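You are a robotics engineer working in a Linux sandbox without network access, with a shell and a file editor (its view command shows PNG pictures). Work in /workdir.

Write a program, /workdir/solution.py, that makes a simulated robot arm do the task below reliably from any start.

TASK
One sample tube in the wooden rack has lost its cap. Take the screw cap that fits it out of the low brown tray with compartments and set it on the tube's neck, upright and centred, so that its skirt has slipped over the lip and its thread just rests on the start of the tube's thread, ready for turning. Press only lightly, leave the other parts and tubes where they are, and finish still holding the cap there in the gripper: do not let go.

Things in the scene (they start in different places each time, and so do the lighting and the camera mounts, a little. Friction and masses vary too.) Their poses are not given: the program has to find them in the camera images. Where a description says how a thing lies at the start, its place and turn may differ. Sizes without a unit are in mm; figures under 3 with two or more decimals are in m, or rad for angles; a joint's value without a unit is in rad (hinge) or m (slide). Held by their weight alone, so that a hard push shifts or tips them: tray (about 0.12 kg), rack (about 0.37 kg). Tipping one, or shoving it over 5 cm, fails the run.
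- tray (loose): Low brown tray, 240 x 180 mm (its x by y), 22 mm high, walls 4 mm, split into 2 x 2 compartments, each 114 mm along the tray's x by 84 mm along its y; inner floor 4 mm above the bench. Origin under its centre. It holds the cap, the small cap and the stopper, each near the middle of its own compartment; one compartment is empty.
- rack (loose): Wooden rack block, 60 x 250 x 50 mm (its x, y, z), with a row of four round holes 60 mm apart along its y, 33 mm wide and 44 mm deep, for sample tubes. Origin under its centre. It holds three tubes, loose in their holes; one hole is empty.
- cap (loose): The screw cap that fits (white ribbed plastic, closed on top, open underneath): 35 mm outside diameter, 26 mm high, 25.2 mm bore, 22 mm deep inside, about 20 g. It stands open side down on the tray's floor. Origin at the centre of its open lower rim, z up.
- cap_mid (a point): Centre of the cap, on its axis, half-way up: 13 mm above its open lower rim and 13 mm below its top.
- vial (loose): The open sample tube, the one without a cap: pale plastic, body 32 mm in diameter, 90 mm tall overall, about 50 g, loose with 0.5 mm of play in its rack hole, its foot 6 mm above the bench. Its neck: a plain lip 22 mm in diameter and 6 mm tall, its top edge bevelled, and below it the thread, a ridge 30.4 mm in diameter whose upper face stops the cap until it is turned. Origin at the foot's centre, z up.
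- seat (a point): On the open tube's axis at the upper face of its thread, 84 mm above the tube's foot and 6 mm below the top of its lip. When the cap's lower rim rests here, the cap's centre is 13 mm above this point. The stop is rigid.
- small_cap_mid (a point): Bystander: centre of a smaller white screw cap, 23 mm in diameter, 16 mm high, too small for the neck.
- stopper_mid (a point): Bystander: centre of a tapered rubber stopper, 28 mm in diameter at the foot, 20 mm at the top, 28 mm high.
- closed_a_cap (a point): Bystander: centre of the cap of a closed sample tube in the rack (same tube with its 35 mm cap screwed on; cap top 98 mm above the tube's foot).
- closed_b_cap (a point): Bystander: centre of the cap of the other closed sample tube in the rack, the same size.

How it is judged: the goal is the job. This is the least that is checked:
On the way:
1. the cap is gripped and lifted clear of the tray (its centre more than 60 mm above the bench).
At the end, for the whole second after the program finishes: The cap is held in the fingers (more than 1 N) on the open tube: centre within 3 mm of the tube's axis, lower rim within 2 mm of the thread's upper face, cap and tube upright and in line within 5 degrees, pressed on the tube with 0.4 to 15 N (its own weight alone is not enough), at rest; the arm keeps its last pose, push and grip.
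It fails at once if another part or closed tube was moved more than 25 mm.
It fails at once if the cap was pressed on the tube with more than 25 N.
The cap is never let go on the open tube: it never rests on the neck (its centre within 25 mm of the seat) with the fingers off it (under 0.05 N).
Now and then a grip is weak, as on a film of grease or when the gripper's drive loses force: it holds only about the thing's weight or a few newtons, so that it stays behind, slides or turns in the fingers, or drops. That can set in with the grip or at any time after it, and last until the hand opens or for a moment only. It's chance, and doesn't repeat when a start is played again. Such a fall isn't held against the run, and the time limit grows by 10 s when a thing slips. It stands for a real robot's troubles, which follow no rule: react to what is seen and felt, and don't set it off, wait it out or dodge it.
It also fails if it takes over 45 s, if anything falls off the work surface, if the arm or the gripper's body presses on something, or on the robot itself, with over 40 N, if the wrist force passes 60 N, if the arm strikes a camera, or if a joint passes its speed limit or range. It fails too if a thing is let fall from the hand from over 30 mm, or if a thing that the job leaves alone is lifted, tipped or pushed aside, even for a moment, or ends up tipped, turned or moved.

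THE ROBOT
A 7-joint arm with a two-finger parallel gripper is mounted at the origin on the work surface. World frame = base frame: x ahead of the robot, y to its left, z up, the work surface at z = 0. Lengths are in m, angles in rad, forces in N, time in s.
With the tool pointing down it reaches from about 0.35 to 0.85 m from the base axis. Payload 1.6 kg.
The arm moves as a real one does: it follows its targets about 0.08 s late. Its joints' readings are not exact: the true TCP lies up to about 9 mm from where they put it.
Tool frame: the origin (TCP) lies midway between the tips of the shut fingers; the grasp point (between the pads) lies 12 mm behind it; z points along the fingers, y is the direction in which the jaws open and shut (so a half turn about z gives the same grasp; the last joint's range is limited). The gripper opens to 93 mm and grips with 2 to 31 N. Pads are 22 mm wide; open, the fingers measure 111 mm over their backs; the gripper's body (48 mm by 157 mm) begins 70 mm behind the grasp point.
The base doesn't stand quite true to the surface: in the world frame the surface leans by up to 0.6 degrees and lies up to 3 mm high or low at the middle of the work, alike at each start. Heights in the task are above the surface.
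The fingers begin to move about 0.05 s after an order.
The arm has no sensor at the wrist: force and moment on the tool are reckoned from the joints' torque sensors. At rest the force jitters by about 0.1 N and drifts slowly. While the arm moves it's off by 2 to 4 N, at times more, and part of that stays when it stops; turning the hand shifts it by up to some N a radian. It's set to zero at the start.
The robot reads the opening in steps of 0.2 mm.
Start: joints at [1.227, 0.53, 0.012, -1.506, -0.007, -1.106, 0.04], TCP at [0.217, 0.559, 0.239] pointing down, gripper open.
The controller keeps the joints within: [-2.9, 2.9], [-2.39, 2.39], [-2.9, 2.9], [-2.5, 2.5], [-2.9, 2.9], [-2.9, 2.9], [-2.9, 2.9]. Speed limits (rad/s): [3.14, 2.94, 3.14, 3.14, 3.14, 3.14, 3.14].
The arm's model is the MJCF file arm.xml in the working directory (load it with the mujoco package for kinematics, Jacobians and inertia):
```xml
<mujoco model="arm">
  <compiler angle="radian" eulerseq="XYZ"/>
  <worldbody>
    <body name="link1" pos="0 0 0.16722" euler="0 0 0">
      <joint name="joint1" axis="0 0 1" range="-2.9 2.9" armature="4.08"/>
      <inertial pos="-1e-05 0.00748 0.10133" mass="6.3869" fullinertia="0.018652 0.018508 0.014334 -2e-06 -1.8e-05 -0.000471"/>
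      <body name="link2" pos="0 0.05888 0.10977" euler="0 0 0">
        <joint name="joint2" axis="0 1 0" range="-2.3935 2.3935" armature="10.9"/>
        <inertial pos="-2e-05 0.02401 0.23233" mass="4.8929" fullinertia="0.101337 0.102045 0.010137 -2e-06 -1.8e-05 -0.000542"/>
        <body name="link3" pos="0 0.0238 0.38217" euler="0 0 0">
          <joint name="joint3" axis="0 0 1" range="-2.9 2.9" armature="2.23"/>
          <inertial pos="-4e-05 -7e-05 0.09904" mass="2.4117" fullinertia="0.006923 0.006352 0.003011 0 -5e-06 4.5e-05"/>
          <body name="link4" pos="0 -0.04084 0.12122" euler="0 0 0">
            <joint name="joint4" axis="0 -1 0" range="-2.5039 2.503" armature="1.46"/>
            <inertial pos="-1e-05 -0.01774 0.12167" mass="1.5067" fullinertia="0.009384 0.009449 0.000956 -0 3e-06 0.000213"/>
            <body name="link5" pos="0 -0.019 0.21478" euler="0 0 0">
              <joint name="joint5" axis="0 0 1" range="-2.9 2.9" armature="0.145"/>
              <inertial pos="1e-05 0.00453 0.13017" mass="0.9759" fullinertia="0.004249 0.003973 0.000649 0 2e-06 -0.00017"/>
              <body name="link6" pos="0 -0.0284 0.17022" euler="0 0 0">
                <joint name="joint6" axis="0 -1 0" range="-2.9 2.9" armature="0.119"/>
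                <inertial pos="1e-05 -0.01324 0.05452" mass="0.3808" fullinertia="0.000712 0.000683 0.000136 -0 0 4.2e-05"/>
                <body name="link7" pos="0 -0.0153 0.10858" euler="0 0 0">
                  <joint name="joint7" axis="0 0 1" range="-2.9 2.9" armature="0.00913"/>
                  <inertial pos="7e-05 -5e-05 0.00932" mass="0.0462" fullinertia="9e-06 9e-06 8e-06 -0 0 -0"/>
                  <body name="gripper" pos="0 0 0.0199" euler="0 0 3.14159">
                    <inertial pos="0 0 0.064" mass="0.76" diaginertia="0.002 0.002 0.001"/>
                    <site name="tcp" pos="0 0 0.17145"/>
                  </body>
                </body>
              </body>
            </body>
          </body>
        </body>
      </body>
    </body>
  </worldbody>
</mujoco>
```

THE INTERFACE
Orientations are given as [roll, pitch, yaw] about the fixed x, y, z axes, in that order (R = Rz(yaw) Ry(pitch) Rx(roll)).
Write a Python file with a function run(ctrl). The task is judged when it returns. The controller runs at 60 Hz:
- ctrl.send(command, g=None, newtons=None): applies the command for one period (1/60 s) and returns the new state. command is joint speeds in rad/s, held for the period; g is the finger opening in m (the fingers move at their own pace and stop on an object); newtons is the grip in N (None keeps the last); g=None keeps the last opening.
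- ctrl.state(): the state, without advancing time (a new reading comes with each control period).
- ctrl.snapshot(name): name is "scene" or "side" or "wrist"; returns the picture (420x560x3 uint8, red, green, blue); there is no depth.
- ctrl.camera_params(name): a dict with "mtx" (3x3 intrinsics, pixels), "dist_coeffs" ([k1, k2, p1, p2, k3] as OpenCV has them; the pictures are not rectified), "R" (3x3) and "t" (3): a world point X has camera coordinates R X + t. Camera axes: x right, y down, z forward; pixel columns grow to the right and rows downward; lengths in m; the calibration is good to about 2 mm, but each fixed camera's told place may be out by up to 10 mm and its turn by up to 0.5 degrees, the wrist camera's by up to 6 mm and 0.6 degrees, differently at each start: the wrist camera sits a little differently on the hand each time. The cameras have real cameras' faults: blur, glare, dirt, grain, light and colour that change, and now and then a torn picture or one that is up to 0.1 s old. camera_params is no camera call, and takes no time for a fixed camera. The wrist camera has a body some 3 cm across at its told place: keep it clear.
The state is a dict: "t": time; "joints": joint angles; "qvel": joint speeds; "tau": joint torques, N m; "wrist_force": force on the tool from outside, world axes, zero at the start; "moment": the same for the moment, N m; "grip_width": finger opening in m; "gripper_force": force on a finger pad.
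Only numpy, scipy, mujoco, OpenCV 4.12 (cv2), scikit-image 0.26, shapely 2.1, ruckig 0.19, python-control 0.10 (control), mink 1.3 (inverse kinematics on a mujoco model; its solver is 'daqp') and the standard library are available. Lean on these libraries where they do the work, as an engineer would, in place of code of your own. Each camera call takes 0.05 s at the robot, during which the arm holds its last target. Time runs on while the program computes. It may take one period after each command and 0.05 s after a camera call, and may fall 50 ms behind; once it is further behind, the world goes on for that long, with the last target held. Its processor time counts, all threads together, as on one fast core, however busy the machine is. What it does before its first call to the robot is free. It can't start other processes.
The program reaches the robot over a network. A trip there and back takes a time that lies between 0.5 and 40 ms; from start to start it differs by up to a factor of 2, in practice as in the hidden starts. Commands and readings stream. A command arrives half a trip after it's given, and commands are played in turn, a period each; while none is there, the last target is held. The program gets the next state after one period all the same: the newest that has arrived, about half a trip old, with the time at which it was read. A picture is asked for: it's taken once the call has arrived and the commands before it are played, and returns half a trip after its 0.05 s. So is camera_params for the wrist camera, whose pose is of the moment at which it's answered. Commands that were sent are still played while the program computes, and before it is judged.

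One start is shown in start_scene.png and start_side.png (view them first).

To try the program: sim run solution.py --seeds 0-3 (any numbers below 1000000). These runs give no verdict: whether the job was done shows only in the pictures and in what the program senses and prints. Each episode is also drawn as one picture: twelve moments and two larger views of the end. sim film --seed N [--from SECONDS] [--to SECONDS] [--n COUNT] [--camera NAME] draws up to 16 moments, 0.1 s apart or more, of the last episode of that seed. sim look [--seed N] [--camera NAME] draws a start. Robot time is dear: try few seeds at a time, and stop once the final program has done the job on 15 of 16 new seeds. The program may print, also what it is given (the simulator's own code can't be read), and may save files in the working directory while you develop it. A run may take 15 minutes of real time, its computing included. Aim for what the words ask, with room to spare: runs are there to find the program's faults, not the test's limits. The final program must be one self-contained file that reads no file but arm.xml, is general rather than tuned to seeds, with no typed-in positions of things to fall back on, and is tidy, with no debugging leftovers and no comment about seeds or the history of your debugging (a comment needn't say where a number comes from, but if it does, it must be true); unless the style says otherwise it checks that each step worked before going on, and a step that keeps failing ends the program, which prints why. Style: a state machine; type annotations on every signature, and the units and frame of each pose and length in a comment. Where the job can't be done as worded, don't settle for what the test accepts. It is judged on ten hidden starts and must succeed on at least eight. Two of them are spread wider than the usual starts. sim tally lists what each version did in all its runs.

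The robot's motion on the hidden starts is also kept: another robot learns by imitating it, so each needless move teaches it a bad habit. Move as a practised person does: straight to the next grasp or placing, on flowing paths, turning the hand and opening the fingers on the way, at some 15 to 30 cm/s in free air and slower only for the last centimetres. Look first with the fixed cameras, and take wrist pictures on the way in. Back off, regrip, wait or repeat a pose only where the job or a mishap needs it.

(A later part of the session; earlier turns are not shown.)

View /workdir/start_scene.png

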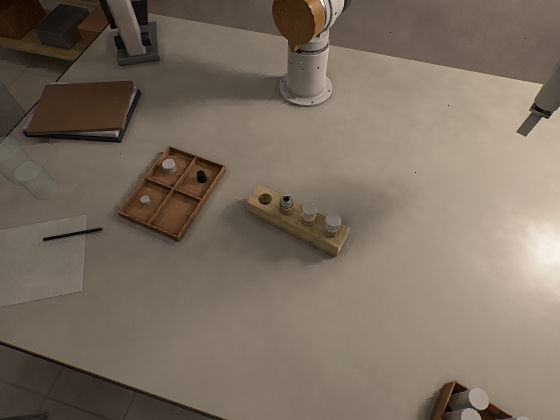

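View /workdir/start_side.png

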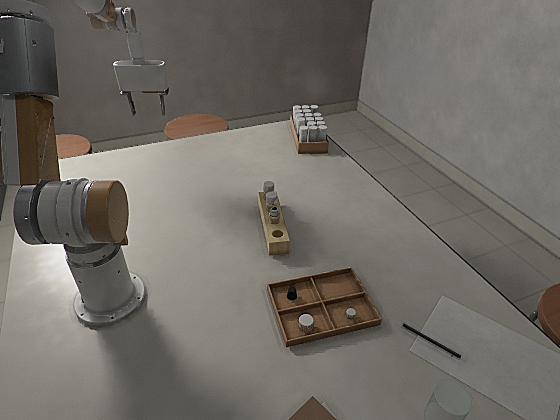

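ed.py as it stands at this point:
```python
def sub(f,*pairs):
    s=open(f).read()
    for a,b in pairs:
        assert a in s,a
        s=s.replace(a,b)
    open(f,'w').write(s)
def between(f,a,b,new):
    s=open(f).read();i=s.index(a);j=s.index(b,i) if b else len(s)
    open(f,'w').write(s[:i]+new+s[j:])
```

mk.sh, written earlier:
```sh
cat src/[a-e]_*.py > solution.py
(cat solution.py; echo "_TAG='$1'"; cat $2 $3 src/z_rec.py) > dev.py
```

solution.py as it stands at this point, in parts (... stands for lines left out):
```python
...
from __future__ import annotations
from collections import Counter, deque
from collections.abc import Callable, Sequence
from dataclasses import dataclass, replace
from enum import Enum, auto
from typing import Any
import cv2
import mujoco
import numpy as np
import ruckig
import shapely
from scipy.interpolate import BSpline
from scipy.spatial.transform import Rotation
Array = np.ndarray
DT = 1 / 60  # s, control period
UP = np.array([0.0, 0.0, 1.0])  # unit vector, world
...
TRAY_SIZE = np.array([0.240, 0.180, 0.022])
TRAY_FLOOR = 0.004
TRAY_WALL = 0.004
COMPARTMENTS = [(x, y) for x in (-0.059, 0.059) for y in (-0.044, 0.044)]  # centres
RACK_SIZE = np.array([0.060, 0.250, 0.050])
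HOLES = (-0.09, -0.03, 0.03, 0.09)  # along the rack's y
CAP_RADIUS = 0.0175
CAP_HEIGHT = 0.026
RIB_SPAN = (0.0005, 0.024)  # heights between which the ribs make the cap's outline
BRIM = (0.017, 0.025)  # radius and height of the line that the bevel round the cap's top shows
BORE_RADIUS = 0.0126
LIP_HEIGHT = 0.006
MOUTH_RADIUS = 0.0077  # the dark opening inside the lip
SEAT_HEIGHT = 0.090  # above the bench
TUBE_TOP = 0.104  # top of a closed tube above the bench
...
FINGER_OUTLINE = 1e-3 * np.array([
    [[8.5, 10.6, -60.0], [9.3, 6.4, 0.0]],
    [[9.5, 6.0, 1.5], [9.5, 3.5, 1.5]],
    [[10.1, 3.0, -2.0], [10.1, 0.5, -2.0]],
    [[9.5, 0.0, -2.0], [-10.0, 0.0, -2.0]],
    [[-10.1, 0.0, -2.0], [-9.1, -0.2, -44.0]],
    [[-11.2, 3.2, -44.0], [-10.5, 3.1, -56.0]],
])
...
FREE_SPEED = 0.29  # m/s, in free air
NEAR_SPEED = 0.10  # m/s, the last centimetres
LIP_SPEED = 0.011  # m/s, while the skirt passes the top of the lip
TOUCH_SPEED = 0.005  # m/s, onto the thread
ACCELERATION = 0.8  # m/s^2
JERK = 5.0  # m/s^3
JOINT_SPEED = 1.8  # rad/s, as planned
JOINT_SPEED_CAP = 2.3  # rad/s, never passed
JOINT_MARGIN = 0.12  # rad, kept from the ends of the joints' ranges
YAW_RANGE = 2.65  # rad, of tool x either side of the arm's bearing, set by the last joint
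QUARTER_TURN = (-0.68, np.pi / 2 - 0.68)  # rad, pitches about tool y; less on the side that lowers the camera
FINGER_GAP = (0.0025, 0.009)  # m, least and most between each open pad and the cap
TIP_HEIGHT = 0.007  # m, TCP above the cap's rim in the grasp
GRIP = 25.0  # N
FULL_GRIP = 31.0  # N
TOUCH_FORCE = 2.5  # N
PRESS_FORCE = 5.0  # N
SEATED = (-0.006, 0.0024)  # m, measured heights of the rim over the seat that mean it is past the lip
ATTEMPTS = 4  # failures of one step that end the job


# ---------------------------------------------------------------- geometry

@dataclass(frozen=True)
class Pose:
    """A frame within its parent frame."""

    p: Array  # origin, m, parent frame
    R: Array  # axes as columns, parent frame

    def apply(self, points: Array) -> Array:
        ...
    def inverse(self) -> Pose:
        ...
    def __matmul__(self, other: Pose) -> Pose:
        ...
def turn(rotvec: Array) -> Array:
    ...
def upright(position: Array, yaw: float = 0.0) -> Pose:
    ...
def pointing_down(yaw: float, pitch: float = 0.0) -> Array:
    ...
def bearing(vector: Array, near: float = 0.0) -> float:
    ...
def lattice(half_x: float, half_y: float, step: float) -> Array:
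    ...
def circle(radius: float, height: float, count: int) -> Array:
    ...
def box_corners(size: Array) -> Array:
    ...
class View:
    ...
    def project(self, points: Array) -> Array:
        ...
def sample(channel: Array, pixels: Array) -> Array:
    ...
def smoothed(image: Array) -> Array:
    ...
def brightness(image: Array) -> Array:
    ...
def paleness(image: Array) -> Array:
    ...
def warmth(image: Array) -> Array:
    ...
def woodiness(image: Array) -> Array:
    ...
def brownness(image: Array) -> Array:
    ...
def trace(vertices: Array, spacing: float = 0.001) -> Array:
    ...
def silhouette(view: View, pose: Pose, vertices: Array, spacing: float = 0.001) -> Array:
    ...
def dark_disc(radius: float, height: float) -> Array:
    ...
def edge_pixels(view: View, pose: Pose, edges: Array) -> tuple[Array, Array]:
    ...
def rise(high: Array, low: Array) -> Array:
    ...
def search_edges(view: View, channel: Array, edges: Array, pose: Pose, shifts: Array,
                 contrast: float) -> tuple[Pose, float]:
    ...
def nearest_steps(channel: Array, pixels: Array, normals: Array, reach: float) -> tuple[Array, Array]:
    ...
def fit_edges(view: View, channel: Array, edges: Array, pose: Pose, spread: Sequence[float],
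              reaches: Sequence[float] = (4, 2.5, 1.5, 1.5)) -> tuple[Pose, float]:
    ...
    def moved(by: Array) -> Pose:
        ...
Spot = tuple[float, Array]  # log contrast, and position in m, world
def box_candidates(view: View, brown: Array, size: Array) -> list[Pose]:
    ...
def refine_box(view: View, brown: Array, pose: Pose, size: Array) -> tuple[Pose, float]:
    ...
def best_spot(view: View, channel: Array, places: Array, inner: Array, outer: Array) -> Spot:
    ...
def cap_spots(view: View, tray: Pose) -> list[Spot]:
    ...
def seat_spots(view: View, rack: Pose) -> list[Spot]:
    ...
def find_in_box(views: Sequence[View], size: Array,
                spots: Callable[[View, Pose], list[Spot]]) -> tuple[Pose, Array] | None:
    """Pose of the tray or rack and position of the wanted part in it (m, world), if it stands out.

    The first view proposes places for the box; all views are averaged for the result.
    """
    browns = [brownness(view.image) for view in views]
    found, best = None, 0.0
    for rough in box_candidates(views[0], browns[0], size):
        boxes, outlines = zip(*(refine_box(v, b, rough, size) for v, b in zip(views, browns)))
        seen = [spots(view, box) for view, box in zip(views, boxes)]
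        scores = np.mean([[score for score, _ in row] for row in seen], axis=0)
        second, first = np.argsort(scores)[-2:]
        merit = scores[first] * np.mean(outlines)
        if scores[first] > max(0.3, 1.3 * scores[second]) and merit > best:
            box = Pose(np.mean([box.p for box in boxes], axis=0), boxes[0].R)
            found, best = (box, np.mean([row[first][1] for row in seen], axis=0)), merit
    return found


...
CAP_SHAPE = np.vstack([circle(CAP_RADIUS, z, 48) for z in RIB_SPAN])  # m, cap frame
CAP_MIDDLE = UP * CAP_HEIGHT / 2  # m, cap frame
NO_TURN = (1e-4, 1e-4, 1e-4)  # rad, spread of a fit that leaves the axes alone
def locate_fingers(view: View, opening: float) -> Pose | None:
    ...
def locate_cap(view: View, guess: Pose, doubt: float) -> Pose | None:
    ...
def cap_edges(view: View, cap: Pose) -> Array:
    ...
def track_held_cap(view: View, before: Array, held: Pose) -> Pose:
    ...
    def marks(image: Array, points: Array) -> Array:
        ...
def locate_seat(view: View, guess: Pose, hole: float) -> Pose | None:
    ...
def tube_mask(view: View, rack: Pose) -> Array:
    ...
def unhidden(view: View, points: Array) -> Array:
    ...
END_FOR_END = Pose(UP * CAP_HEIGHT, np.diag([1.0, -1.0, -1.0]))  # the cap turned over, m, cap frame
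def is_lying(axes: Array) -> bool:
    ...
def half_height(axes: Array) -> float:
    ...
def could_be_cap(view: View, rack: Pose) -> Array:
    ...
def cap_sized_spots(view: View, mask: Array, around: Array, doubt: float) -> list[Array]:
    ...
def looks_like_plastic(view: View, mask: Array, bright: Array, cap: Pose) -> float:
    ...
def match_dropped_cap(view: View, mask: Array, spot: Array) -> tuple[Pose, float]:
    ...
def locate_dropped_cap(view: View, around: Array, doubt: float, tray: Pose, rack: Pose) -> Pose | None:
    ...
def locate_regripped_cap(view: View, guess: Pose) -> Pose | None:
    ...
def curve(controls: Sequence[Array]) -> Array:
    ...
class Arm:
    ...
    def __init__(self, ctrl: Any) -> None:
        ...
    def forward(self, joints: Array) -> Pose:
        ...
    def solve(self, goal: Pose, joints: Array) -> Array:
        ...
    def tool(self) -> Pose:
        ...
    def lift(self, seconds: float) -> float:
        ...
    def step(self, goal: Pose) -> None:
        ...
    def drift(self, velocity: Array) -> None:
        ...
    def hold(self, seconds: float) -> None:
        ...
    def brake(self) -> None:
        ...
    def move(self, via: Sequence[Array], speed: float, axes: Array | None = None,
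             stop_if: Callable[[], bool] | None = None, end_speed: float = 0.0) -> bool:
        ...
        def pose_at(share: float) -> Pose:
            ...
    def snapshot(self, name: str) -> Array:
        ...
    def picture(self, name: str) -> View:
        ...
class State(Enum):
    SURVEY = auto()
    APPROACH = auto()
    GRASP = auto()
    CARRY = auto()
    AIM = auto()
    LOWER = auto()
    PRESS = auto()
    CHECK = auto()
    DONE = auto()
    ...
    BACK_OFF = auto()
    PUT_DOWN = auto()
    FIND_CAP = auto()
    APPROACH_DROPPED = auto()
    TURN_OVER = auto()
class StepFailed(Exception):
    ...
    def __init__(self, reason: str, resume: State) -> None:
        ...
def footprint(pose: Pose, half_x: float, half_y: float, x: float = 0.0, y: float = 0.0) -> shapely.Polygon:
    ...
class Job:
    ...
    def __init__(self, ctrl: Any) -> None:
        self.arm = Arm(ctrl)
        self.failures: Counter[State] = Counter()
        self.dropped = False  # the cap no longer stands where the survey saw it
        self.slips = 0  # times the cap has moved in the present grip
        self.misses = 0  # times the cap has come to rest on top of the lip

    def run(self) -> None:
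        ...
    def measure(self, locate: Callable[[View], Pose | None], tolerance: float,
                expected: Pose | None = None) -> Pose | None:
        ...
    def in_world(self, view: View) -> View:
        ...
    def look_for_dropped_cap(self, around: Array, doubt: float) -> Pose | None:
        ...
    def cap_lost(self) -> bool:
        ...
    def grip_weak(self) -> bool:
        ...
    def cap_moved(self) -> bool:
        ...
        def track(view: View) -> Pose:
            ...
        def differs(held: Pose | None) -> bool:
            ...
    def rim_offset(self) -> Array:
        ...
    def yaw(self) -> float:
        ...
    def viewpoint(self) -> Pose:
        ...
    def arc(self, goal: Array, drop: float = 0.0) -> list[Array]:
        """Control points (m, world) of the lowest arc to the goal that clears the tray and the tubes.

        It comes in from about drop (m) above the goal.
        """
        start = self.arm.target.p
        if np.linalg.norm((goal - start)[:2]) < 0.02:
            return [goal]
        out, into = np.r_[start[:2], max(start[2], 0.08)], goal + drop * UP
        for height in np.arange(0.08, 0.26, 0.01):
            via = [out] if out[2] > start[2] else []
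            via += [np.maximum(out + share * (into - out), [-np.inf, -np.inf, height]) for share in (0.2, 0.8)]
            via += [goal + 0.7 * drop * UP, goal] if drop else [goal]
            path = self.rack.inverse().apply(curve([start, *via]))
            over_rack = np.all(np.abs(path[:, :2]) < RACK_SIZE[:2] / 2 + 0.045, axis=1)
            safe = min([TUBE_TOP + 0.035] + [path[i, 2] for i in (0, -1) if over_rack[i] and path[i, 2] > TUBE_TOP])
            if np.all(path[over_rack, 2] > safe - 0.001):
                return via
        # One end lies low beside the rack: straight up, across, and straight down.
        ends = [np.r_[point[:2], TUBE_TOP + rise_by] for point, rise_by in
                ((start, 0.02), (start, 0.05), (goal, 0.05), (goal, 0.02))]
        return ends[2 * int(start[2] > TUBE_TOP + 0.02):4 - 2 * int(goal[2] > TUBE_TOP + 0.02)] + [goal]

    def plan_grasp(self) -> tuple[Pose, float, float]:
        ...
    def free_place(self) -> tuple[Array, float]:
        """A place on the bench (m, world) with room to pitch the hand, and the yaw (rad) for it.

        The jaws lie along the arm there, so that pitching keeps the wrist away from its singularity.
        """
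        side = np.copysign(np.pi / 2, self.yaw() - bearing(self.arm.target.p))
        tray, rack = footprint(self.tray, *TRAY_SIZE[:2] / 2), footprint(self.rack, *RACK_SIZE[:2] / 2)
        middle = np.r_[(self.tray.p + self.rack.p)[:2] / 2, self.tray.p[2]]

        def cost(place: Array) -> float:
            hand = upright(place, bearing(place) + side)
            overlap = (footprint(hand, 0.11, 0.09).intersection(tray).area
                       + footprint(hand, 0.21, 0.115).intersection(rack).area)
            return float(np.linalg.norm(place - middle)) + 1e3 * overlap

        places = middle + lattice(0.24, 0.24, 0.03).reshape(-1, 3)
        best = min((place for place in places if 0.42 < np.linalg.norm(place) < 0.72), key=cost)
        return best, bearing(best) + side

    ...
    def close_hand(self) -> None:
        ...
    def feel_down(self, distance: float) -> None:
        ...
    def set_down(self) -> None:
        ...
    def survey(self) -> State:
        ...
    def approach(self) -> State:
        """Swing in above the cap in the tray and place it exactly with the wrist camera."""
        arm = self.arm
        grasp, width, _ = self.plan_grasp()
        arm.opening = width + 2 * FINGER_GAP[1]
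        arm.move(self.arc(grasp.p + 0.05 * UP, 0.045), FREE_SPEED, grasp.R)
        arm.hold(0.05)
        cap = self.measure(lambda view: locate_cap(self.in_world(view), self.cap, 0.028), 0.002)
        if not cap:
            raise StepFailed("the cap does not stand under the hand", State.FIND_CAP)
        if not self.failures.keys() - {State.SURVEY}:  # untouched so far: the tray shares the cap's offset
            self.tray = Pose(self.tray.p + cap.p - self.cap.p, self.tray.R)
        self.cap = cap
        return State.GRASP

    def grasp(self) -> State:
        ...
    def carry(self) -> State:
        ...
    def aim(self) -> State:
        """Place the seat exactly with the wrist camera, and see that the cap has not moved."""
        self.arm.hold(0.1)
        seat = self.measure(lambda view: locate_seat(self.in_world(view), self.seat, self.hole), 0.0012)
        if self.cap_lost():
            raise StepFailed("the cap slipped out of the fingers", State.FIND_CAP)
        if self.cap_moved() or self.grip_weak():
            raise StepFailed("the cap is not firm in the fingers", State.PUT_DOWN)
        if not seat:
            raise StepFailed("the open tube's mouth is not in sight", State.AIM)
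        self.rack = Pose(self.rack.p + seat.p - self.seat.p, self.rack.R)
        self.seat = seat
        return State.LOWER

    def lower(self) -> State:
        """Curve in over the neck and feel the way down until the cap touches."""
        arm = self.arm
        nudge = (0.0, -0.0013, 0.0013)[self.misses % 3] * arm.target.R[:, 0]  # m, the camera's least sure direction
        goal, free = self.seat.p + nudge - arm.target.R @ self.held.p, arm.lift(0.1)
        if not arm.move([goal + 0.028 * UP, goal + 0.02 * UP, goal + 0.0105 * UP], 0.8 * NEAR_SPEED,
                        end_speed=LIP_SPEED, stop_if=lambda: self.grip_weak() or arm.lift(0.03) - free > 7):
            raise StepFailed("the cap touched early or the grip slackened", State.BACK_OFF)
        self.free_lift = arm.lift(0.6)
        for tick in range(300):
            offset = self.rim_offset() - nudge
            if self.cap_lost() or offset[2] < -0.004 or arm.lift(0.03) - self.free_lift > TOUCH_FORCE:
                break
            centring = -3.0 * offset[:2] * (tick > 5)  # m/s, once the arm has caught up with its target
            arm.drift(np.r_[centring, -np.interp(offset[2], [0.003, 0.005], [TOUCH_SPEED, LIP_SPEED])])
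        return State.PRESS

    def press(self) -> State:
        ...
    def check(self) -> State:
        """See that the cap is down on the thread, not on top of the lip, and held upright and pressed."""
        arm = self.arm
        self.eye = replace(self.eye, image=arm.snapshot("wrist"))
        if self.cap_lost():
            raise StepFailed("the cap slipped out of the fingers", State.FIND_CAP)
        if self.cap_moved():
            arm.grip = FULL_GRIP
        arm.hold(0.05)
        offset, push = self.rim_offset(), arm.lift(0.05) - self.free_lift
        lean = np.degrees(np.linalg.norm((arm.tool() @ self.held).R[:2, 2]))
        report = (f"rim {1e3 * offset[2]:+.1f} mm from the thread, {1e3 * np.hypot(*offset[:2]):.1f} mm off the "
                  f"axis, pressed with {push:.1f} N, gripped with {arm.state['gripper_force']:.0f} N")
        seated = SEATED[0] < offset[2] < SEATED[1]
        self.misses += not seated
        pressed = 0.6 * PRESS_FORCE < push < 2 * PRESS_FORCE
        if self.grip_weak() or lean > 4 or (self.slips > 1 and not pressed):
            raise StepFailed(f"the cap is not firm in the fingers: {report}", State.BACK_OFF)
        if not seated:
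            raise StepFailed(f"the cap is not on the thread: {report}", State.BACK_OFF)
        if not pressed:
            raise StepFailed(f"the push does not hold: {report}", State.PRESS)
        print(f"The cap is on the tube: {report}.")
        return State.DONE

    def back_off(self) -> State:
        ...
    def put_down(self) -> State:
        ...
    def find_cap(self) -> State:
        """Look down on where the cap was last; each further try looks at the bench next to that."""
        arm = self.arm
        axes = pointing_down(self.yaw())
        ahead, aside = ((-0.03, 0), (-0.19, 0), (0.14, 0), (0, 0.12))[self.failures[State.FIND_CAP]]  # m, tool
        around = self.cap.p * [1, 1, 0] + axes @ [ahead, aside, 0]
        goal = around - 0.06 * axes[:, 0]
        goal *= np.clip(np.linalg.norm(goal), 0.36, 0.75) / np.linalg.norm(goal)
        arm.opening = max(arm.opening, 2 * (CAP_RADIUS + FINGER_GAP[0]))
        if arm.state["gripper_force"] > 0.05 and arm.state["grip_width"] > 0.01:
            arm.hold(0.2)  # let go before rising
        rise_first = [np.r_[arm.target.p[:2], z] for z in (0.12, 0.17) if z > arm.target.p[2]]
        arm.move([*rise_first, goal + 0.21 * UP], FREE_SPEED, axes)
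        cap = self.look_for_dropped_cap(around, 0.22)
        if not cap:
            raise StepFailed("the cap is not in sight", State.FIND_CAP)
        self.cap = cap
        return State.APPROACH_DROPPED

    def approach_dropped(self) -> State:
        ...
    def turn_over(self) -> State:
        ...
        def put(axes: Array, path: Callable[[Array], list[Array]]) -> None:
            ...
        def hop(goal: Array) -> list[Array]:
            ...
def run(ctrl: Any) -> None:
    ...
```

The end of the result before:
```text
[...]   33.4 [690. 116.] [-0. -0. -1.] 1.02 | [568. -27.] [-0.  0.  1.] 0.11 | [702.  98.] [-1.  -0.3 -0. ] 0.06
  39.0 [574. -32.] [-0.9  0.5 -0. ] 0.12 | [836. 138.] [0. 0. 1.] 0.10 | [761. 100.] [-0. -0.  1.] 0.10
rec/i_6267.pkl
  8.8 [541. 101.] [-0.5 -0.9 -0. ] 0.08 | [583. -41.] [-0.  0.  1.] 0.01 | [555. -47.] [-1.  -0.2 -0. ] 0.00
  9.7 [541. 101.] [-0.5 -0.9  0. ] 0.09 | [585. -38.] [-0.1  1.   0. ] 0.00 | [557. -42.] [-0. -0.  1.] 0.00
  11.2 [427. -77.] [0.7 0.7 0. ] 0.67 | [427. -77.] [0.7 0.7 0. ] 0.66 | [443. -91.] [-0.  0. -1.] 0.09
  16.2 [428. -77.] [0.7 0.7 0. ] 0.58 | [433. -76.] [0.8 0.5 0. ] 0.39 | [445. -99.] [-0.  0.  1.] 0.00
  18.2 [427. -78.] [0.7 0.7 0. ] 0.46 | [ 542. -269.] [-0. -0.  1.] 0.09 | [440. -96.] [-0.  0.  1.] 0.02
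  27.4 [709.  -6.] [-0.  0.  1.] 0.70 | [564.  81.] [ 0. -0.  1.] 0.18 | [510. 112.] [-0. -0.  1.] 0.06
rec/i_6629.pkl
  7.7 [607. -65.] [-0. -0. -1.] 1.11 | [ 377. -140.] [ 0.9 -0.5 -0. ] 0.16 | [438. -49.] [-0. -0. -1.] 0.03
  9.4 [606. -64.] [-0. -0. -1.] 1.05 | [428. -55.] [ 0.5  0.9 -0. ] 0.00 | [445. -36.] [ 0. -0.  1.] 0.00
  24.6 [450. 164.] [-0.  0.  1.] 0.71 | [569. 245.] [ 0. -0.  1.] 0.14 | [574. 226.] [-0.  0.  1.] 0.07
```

```bash
cd /workdir; python - <<'E'
from ed import *
sub('src/a_head.py',("ATTEMPTS = 4","ATTEMPTS = 5"),("TOUCH_FORCE =","LEAST_GRIP = 3.0  # N, to finish with\nTOUCH_FORCE ="))
sub('src/b_fixed.py',('''            found, best = (box, np.mean([row[first][1] for row in seen], axis=0)), merit''',
'''            within = np.average([own.inverse().apply(row[first][1]) for own, row in zip(boxes, seen)], axis=0,
                                weights=[max(row[first][0], 0.01) ** 2 for row in seen])
            found, best = (box, box.apply(within)), merit'''))
sub('src/e_task.py',("((-0.03, 0), (-0.19, 0), (0.14, 0), (0, 0.12))[self.failures[State.FIND_CAP]]  # m, tool","SEARCH_STEPS[self.failures[State.FIND_CAP]]"),
("stop_if=lambda: self.grip_weak() or arm.lift(0.03) - free > 7):","stop_if=lambda: self.cap_lost() or arm.lift(0.03) - free > 7):"),
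("the cap touched early or the grip slackened","the cap touched early or slipped out"),
("        if self.grip_weak() or lean > 4 or (self.slips > 1 and not pressed):",'''        if arm.state["gripper_force"] < LEAST_GRIP or lean > 4 or (self.slips > 1 and not pressed):'''),
('''        if not self.failures.keys() - {State.SURVEY}:  # untouched so far: the tray shares the cap's offset
            self.tray = Pose(self.tray.p + cap.p - self.cap.p, self.tray.R)
''','''        if not self.registered:  # the fixed cameras' error at the cap is much the same for the rest
            shift = upright(cap.p - self.cap.p)
            self.tray, self.rack, self.seat = shift @ self.tray, shift @ self.rack, shift @ self.seat
            self.registered = True
'''),("        self.dropped = False  #","        self.registered = False  # the survey has been brought into line with the wrist camera\n        self.dropped = False  #"),
('''        if not seat:
''','''        if not seat:
            self.arm.move([self.arm.target.apply([-0.01, 0, -0.005])], NEAR_SPEED)  # the cap may be hiding it
'''),
('''            via += [np.maximum(out + share * (into - out), [-np.inf, -np.inf, height]) for share in (0.2, 0.8)]
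''','''            for point in (0.8 * out + 0.2 * into, 0.2 * out + 0.8 * into):
                via.append(np.r_[point[:2] * max(1, INNER_REACH / np.linalg.norm(point[:2])), max(point[2], height)])
'''),("np.clip(np.linalg.norm(goal), 0.36, 0.75)","np.clip(np.linalg.norm(goal), INNER_REACH, OUTER_REACH)"),("0.42 < np.linalg.norm(place) < 0.72","INNER_REACH < np.linalg.norm(place) < OUTER_REACH"))
sub('src/a_head.py',("YAW_RANGE =","INNER_REACH, OUTER_REACH = 0.42, 0.72  # m from the base axis, where the hand moves most freely\nYAW_RANGE ="),
("\n\n# ---------------------------------------------------------------- geometry","SEARCH_STEPS = ((-0.03, 0), (-0.19, 0), (0.14, 0), (0, 0.15), (0, -0.15))  # m, tool x and y, from a lost cap\n\n\n# ---------------------------------------------------------------- geometry"))
E
sh mk.sh j; cat > t4.py <<'E'
from solution import *
import time
rng=np.random.default_rng(0);np.set_printoptions(precision=3,suppress=True)
class C:
    def __init__(s): s.q=np.array([1.227,.53,.012,-1.506,-.007,-1.106,.04]);s.Q=[];s.V=[]
    def state(s): return dict(joints=s.q.copy(),grip_width=.093,wrist_force=np.zeros(3))
    def send(s,v,g,n): s.q+=v/60;s.Q.append(s.q.copy());s.V.append(v);return s.state()
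R=[]
while len(R)<150:
    c=C();j=Job(c);j.tray=upright([rng.uniform(.38,.72),rng.uniform(-.45,0),0],rng.uniform(-.9,.9));j.rack=upright([rng.uniform(.38,.7),rng.uniform(0,.45),0],rng.uniform(-.9,.9))
    j.cap=upright(j.tray.apply(np.r_[np.array(COMPARTMENTS[rng.integers(4)])+rng.uniform(-1,1,2)*[.026,.011],.004]));j.seat=j.rack@upright([0,rng.choice(HOLES),.09])
    if footprint(j.tray,.12,.09).distance(footprint(j.rack,.03,.125))<.015 or not all(.35<np.linalg.norm(p.p[:2])<.83 for p in(j.cap,j.seat)): continue
    a=j.arm;g,w,room=j.plan_grasp();a.move(j.arc(g.p+.05*UP,.045),FREE_SPEED,g.R);a.move([g.p],.1);e=np.linalg.norm(a.tool().p-g.p);y=j.yaw()
    j.held=a.tool().inverse()@j.cap;v=j.viewpoint();n=len(c.Q);a.move(j.arc(v.p),FREE_SPEED,v.R);e=max(e,np.linalg.norm(a.tool().p-v.p))
    T=[a.forward(q) for q in c.Q];P=np.array([t.p for t in T]);L=j.rack.inverse().apply(P);o=(abs(L[:,0])<.06)&(abs(L[:,1])<.15)
    R.append([e,room,len(c.Q)/60,np.abs(c.V).max(),*np.abs(c.Q).max(0)[[3,6]],np.hypot(*P[:,:2].T).min(),L[o,2].min(),P[n:,2].max(),max(np.linalg.norm(t.R[:2,2]) for t in T),abs(y-1.2)])
print('err room T vmax q4 q7 rmin z_over_rack carry_top tilt turn');print(np.percentile(R,[0,10,50,90,100],axis=0))
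E
python t4.py; python -m pyflakes solution.py; awk 'length>120' solution.py; wc -l solution.py; sed -n '/^# -* the job/,$p' solution.py | sed -n '135,175p'
```

```text
err room T vmax q4 q7 rmin z_over_rack carry_top tilt turn
[[0.    0.006 5.017 0.553 1.731 0.221 0.294 0.135 0.138 0.    0.   ]
 [0.    0.01  5.765 0.613 1.897 1.168 0.355 0.135 0.138 0.    0.   ]
 [0.    0.012 6.808 0.748 2.095 1.553 0.424 0.135 0.138 0.    0.   ]
 [0.    0.019 7.873 0.893 2.263 1.936 0.488 0.135 0.138 0.    0.4  ]
 [0.    0.025 8.517 1.06  2.375 2.305 0.545 0.135 0.172 0.    1.3  ]]
1208 solution.py
        """Bearing of tool x (rad), counted the way the last joint has turned."""
        return bearing(self.arm.target.R[:, 0], bearing(self.arm.target.p))

    def viewpoint(self) -> Pose:
        """Tool pose (m, world) just short of the tube, from which the cap hides none of its neck."""
        reach = bearing(self.seat.p)
        axes = pointing_down(np.clip(self.yaw(), reach - YAW_RANGE, reach + YAW_RANGE))
        return Pose(self.seat.p + 0.038 * UP - 0.024 * axes[:, 0] - axes @ self.held.p, axes)

    def arc(self, goal: Array, drop: float = 0.0) -> list[Array]:
        """Control points (m, world) of the lowest arc to the goal that clears the tray and the tubes.

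        It comes in from about drop (m) above the goal.
        """
        start = self.arm.target.p
        if np.linalg.norm((goal - start)[:2]) < 0.02:
            return [goal]
        out, into = np.r_[start[:2], max(start[2], 0.08)], goal + drop * UP
        for height in np.arange(0.08, 0.26, 0.01):
            via = [out] if out[2] > start[2] else []
            for point in (0.8 * out + 0.2 * into, 0.2 * out + 0.8 * into):
                via.append(np.r_[point[:2] * max(1, INNER_REACH / np.linalg.norm(point[:2])), max(point[2], height)])
            via += [goal + 0.7 * drop * UP, goal] if drop else [goal]
            path = self.rack.inverse().apply(curve([start, *via]))
            over_rack = np.all(np.abs(path[:, :2]) < RACK_SIZE[:2] / 2 + 0.045, axis=1)
            safe = min([TUBE_TOP + 0.035] + [path[i, 2] for i in (0, -1) if over_rack[i] and path[i, 2] > TUBE_TOP])
            if np.all(path[over_rack, 2] > safe - 0.001):
                return via
        # One end lies low beside the rack: straight up, across, and straight down.
        ends = [np.r_[point[:2], TUBE_TOP + rise_by] for point, rise_by in
                ((start, 0.02), (start, 0.05), (goal, 0.05), (goal, 0.02))]
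        return ends[2 * int(start[2] > TUBE_TOP + 0.02):4 - 2 * int(goal[2] > TUBE_TOP + 0.02)] + [goal]

    def plan_grasp(self) -> tuple[Pose, float, float]:
        """The grasp that clears walls and tubes with the least turn of the hand.

        Returns the tool pose (m, world), the cap's width along the jaws and the room to spare (m).
        """
        half_x, half_y = (TRAY_SIZE[:2] - TRAY_WALL) / 2
        tubes = footprint(self.rack, CAP_RADIUS, HOLES[-1] + CAP_RADIUS)
        low = shapely.union_all([footprint(self.tray, TRAY_WALL / 2, half_y, x=k * half_x) for k in (-1, 0, 1)]
```

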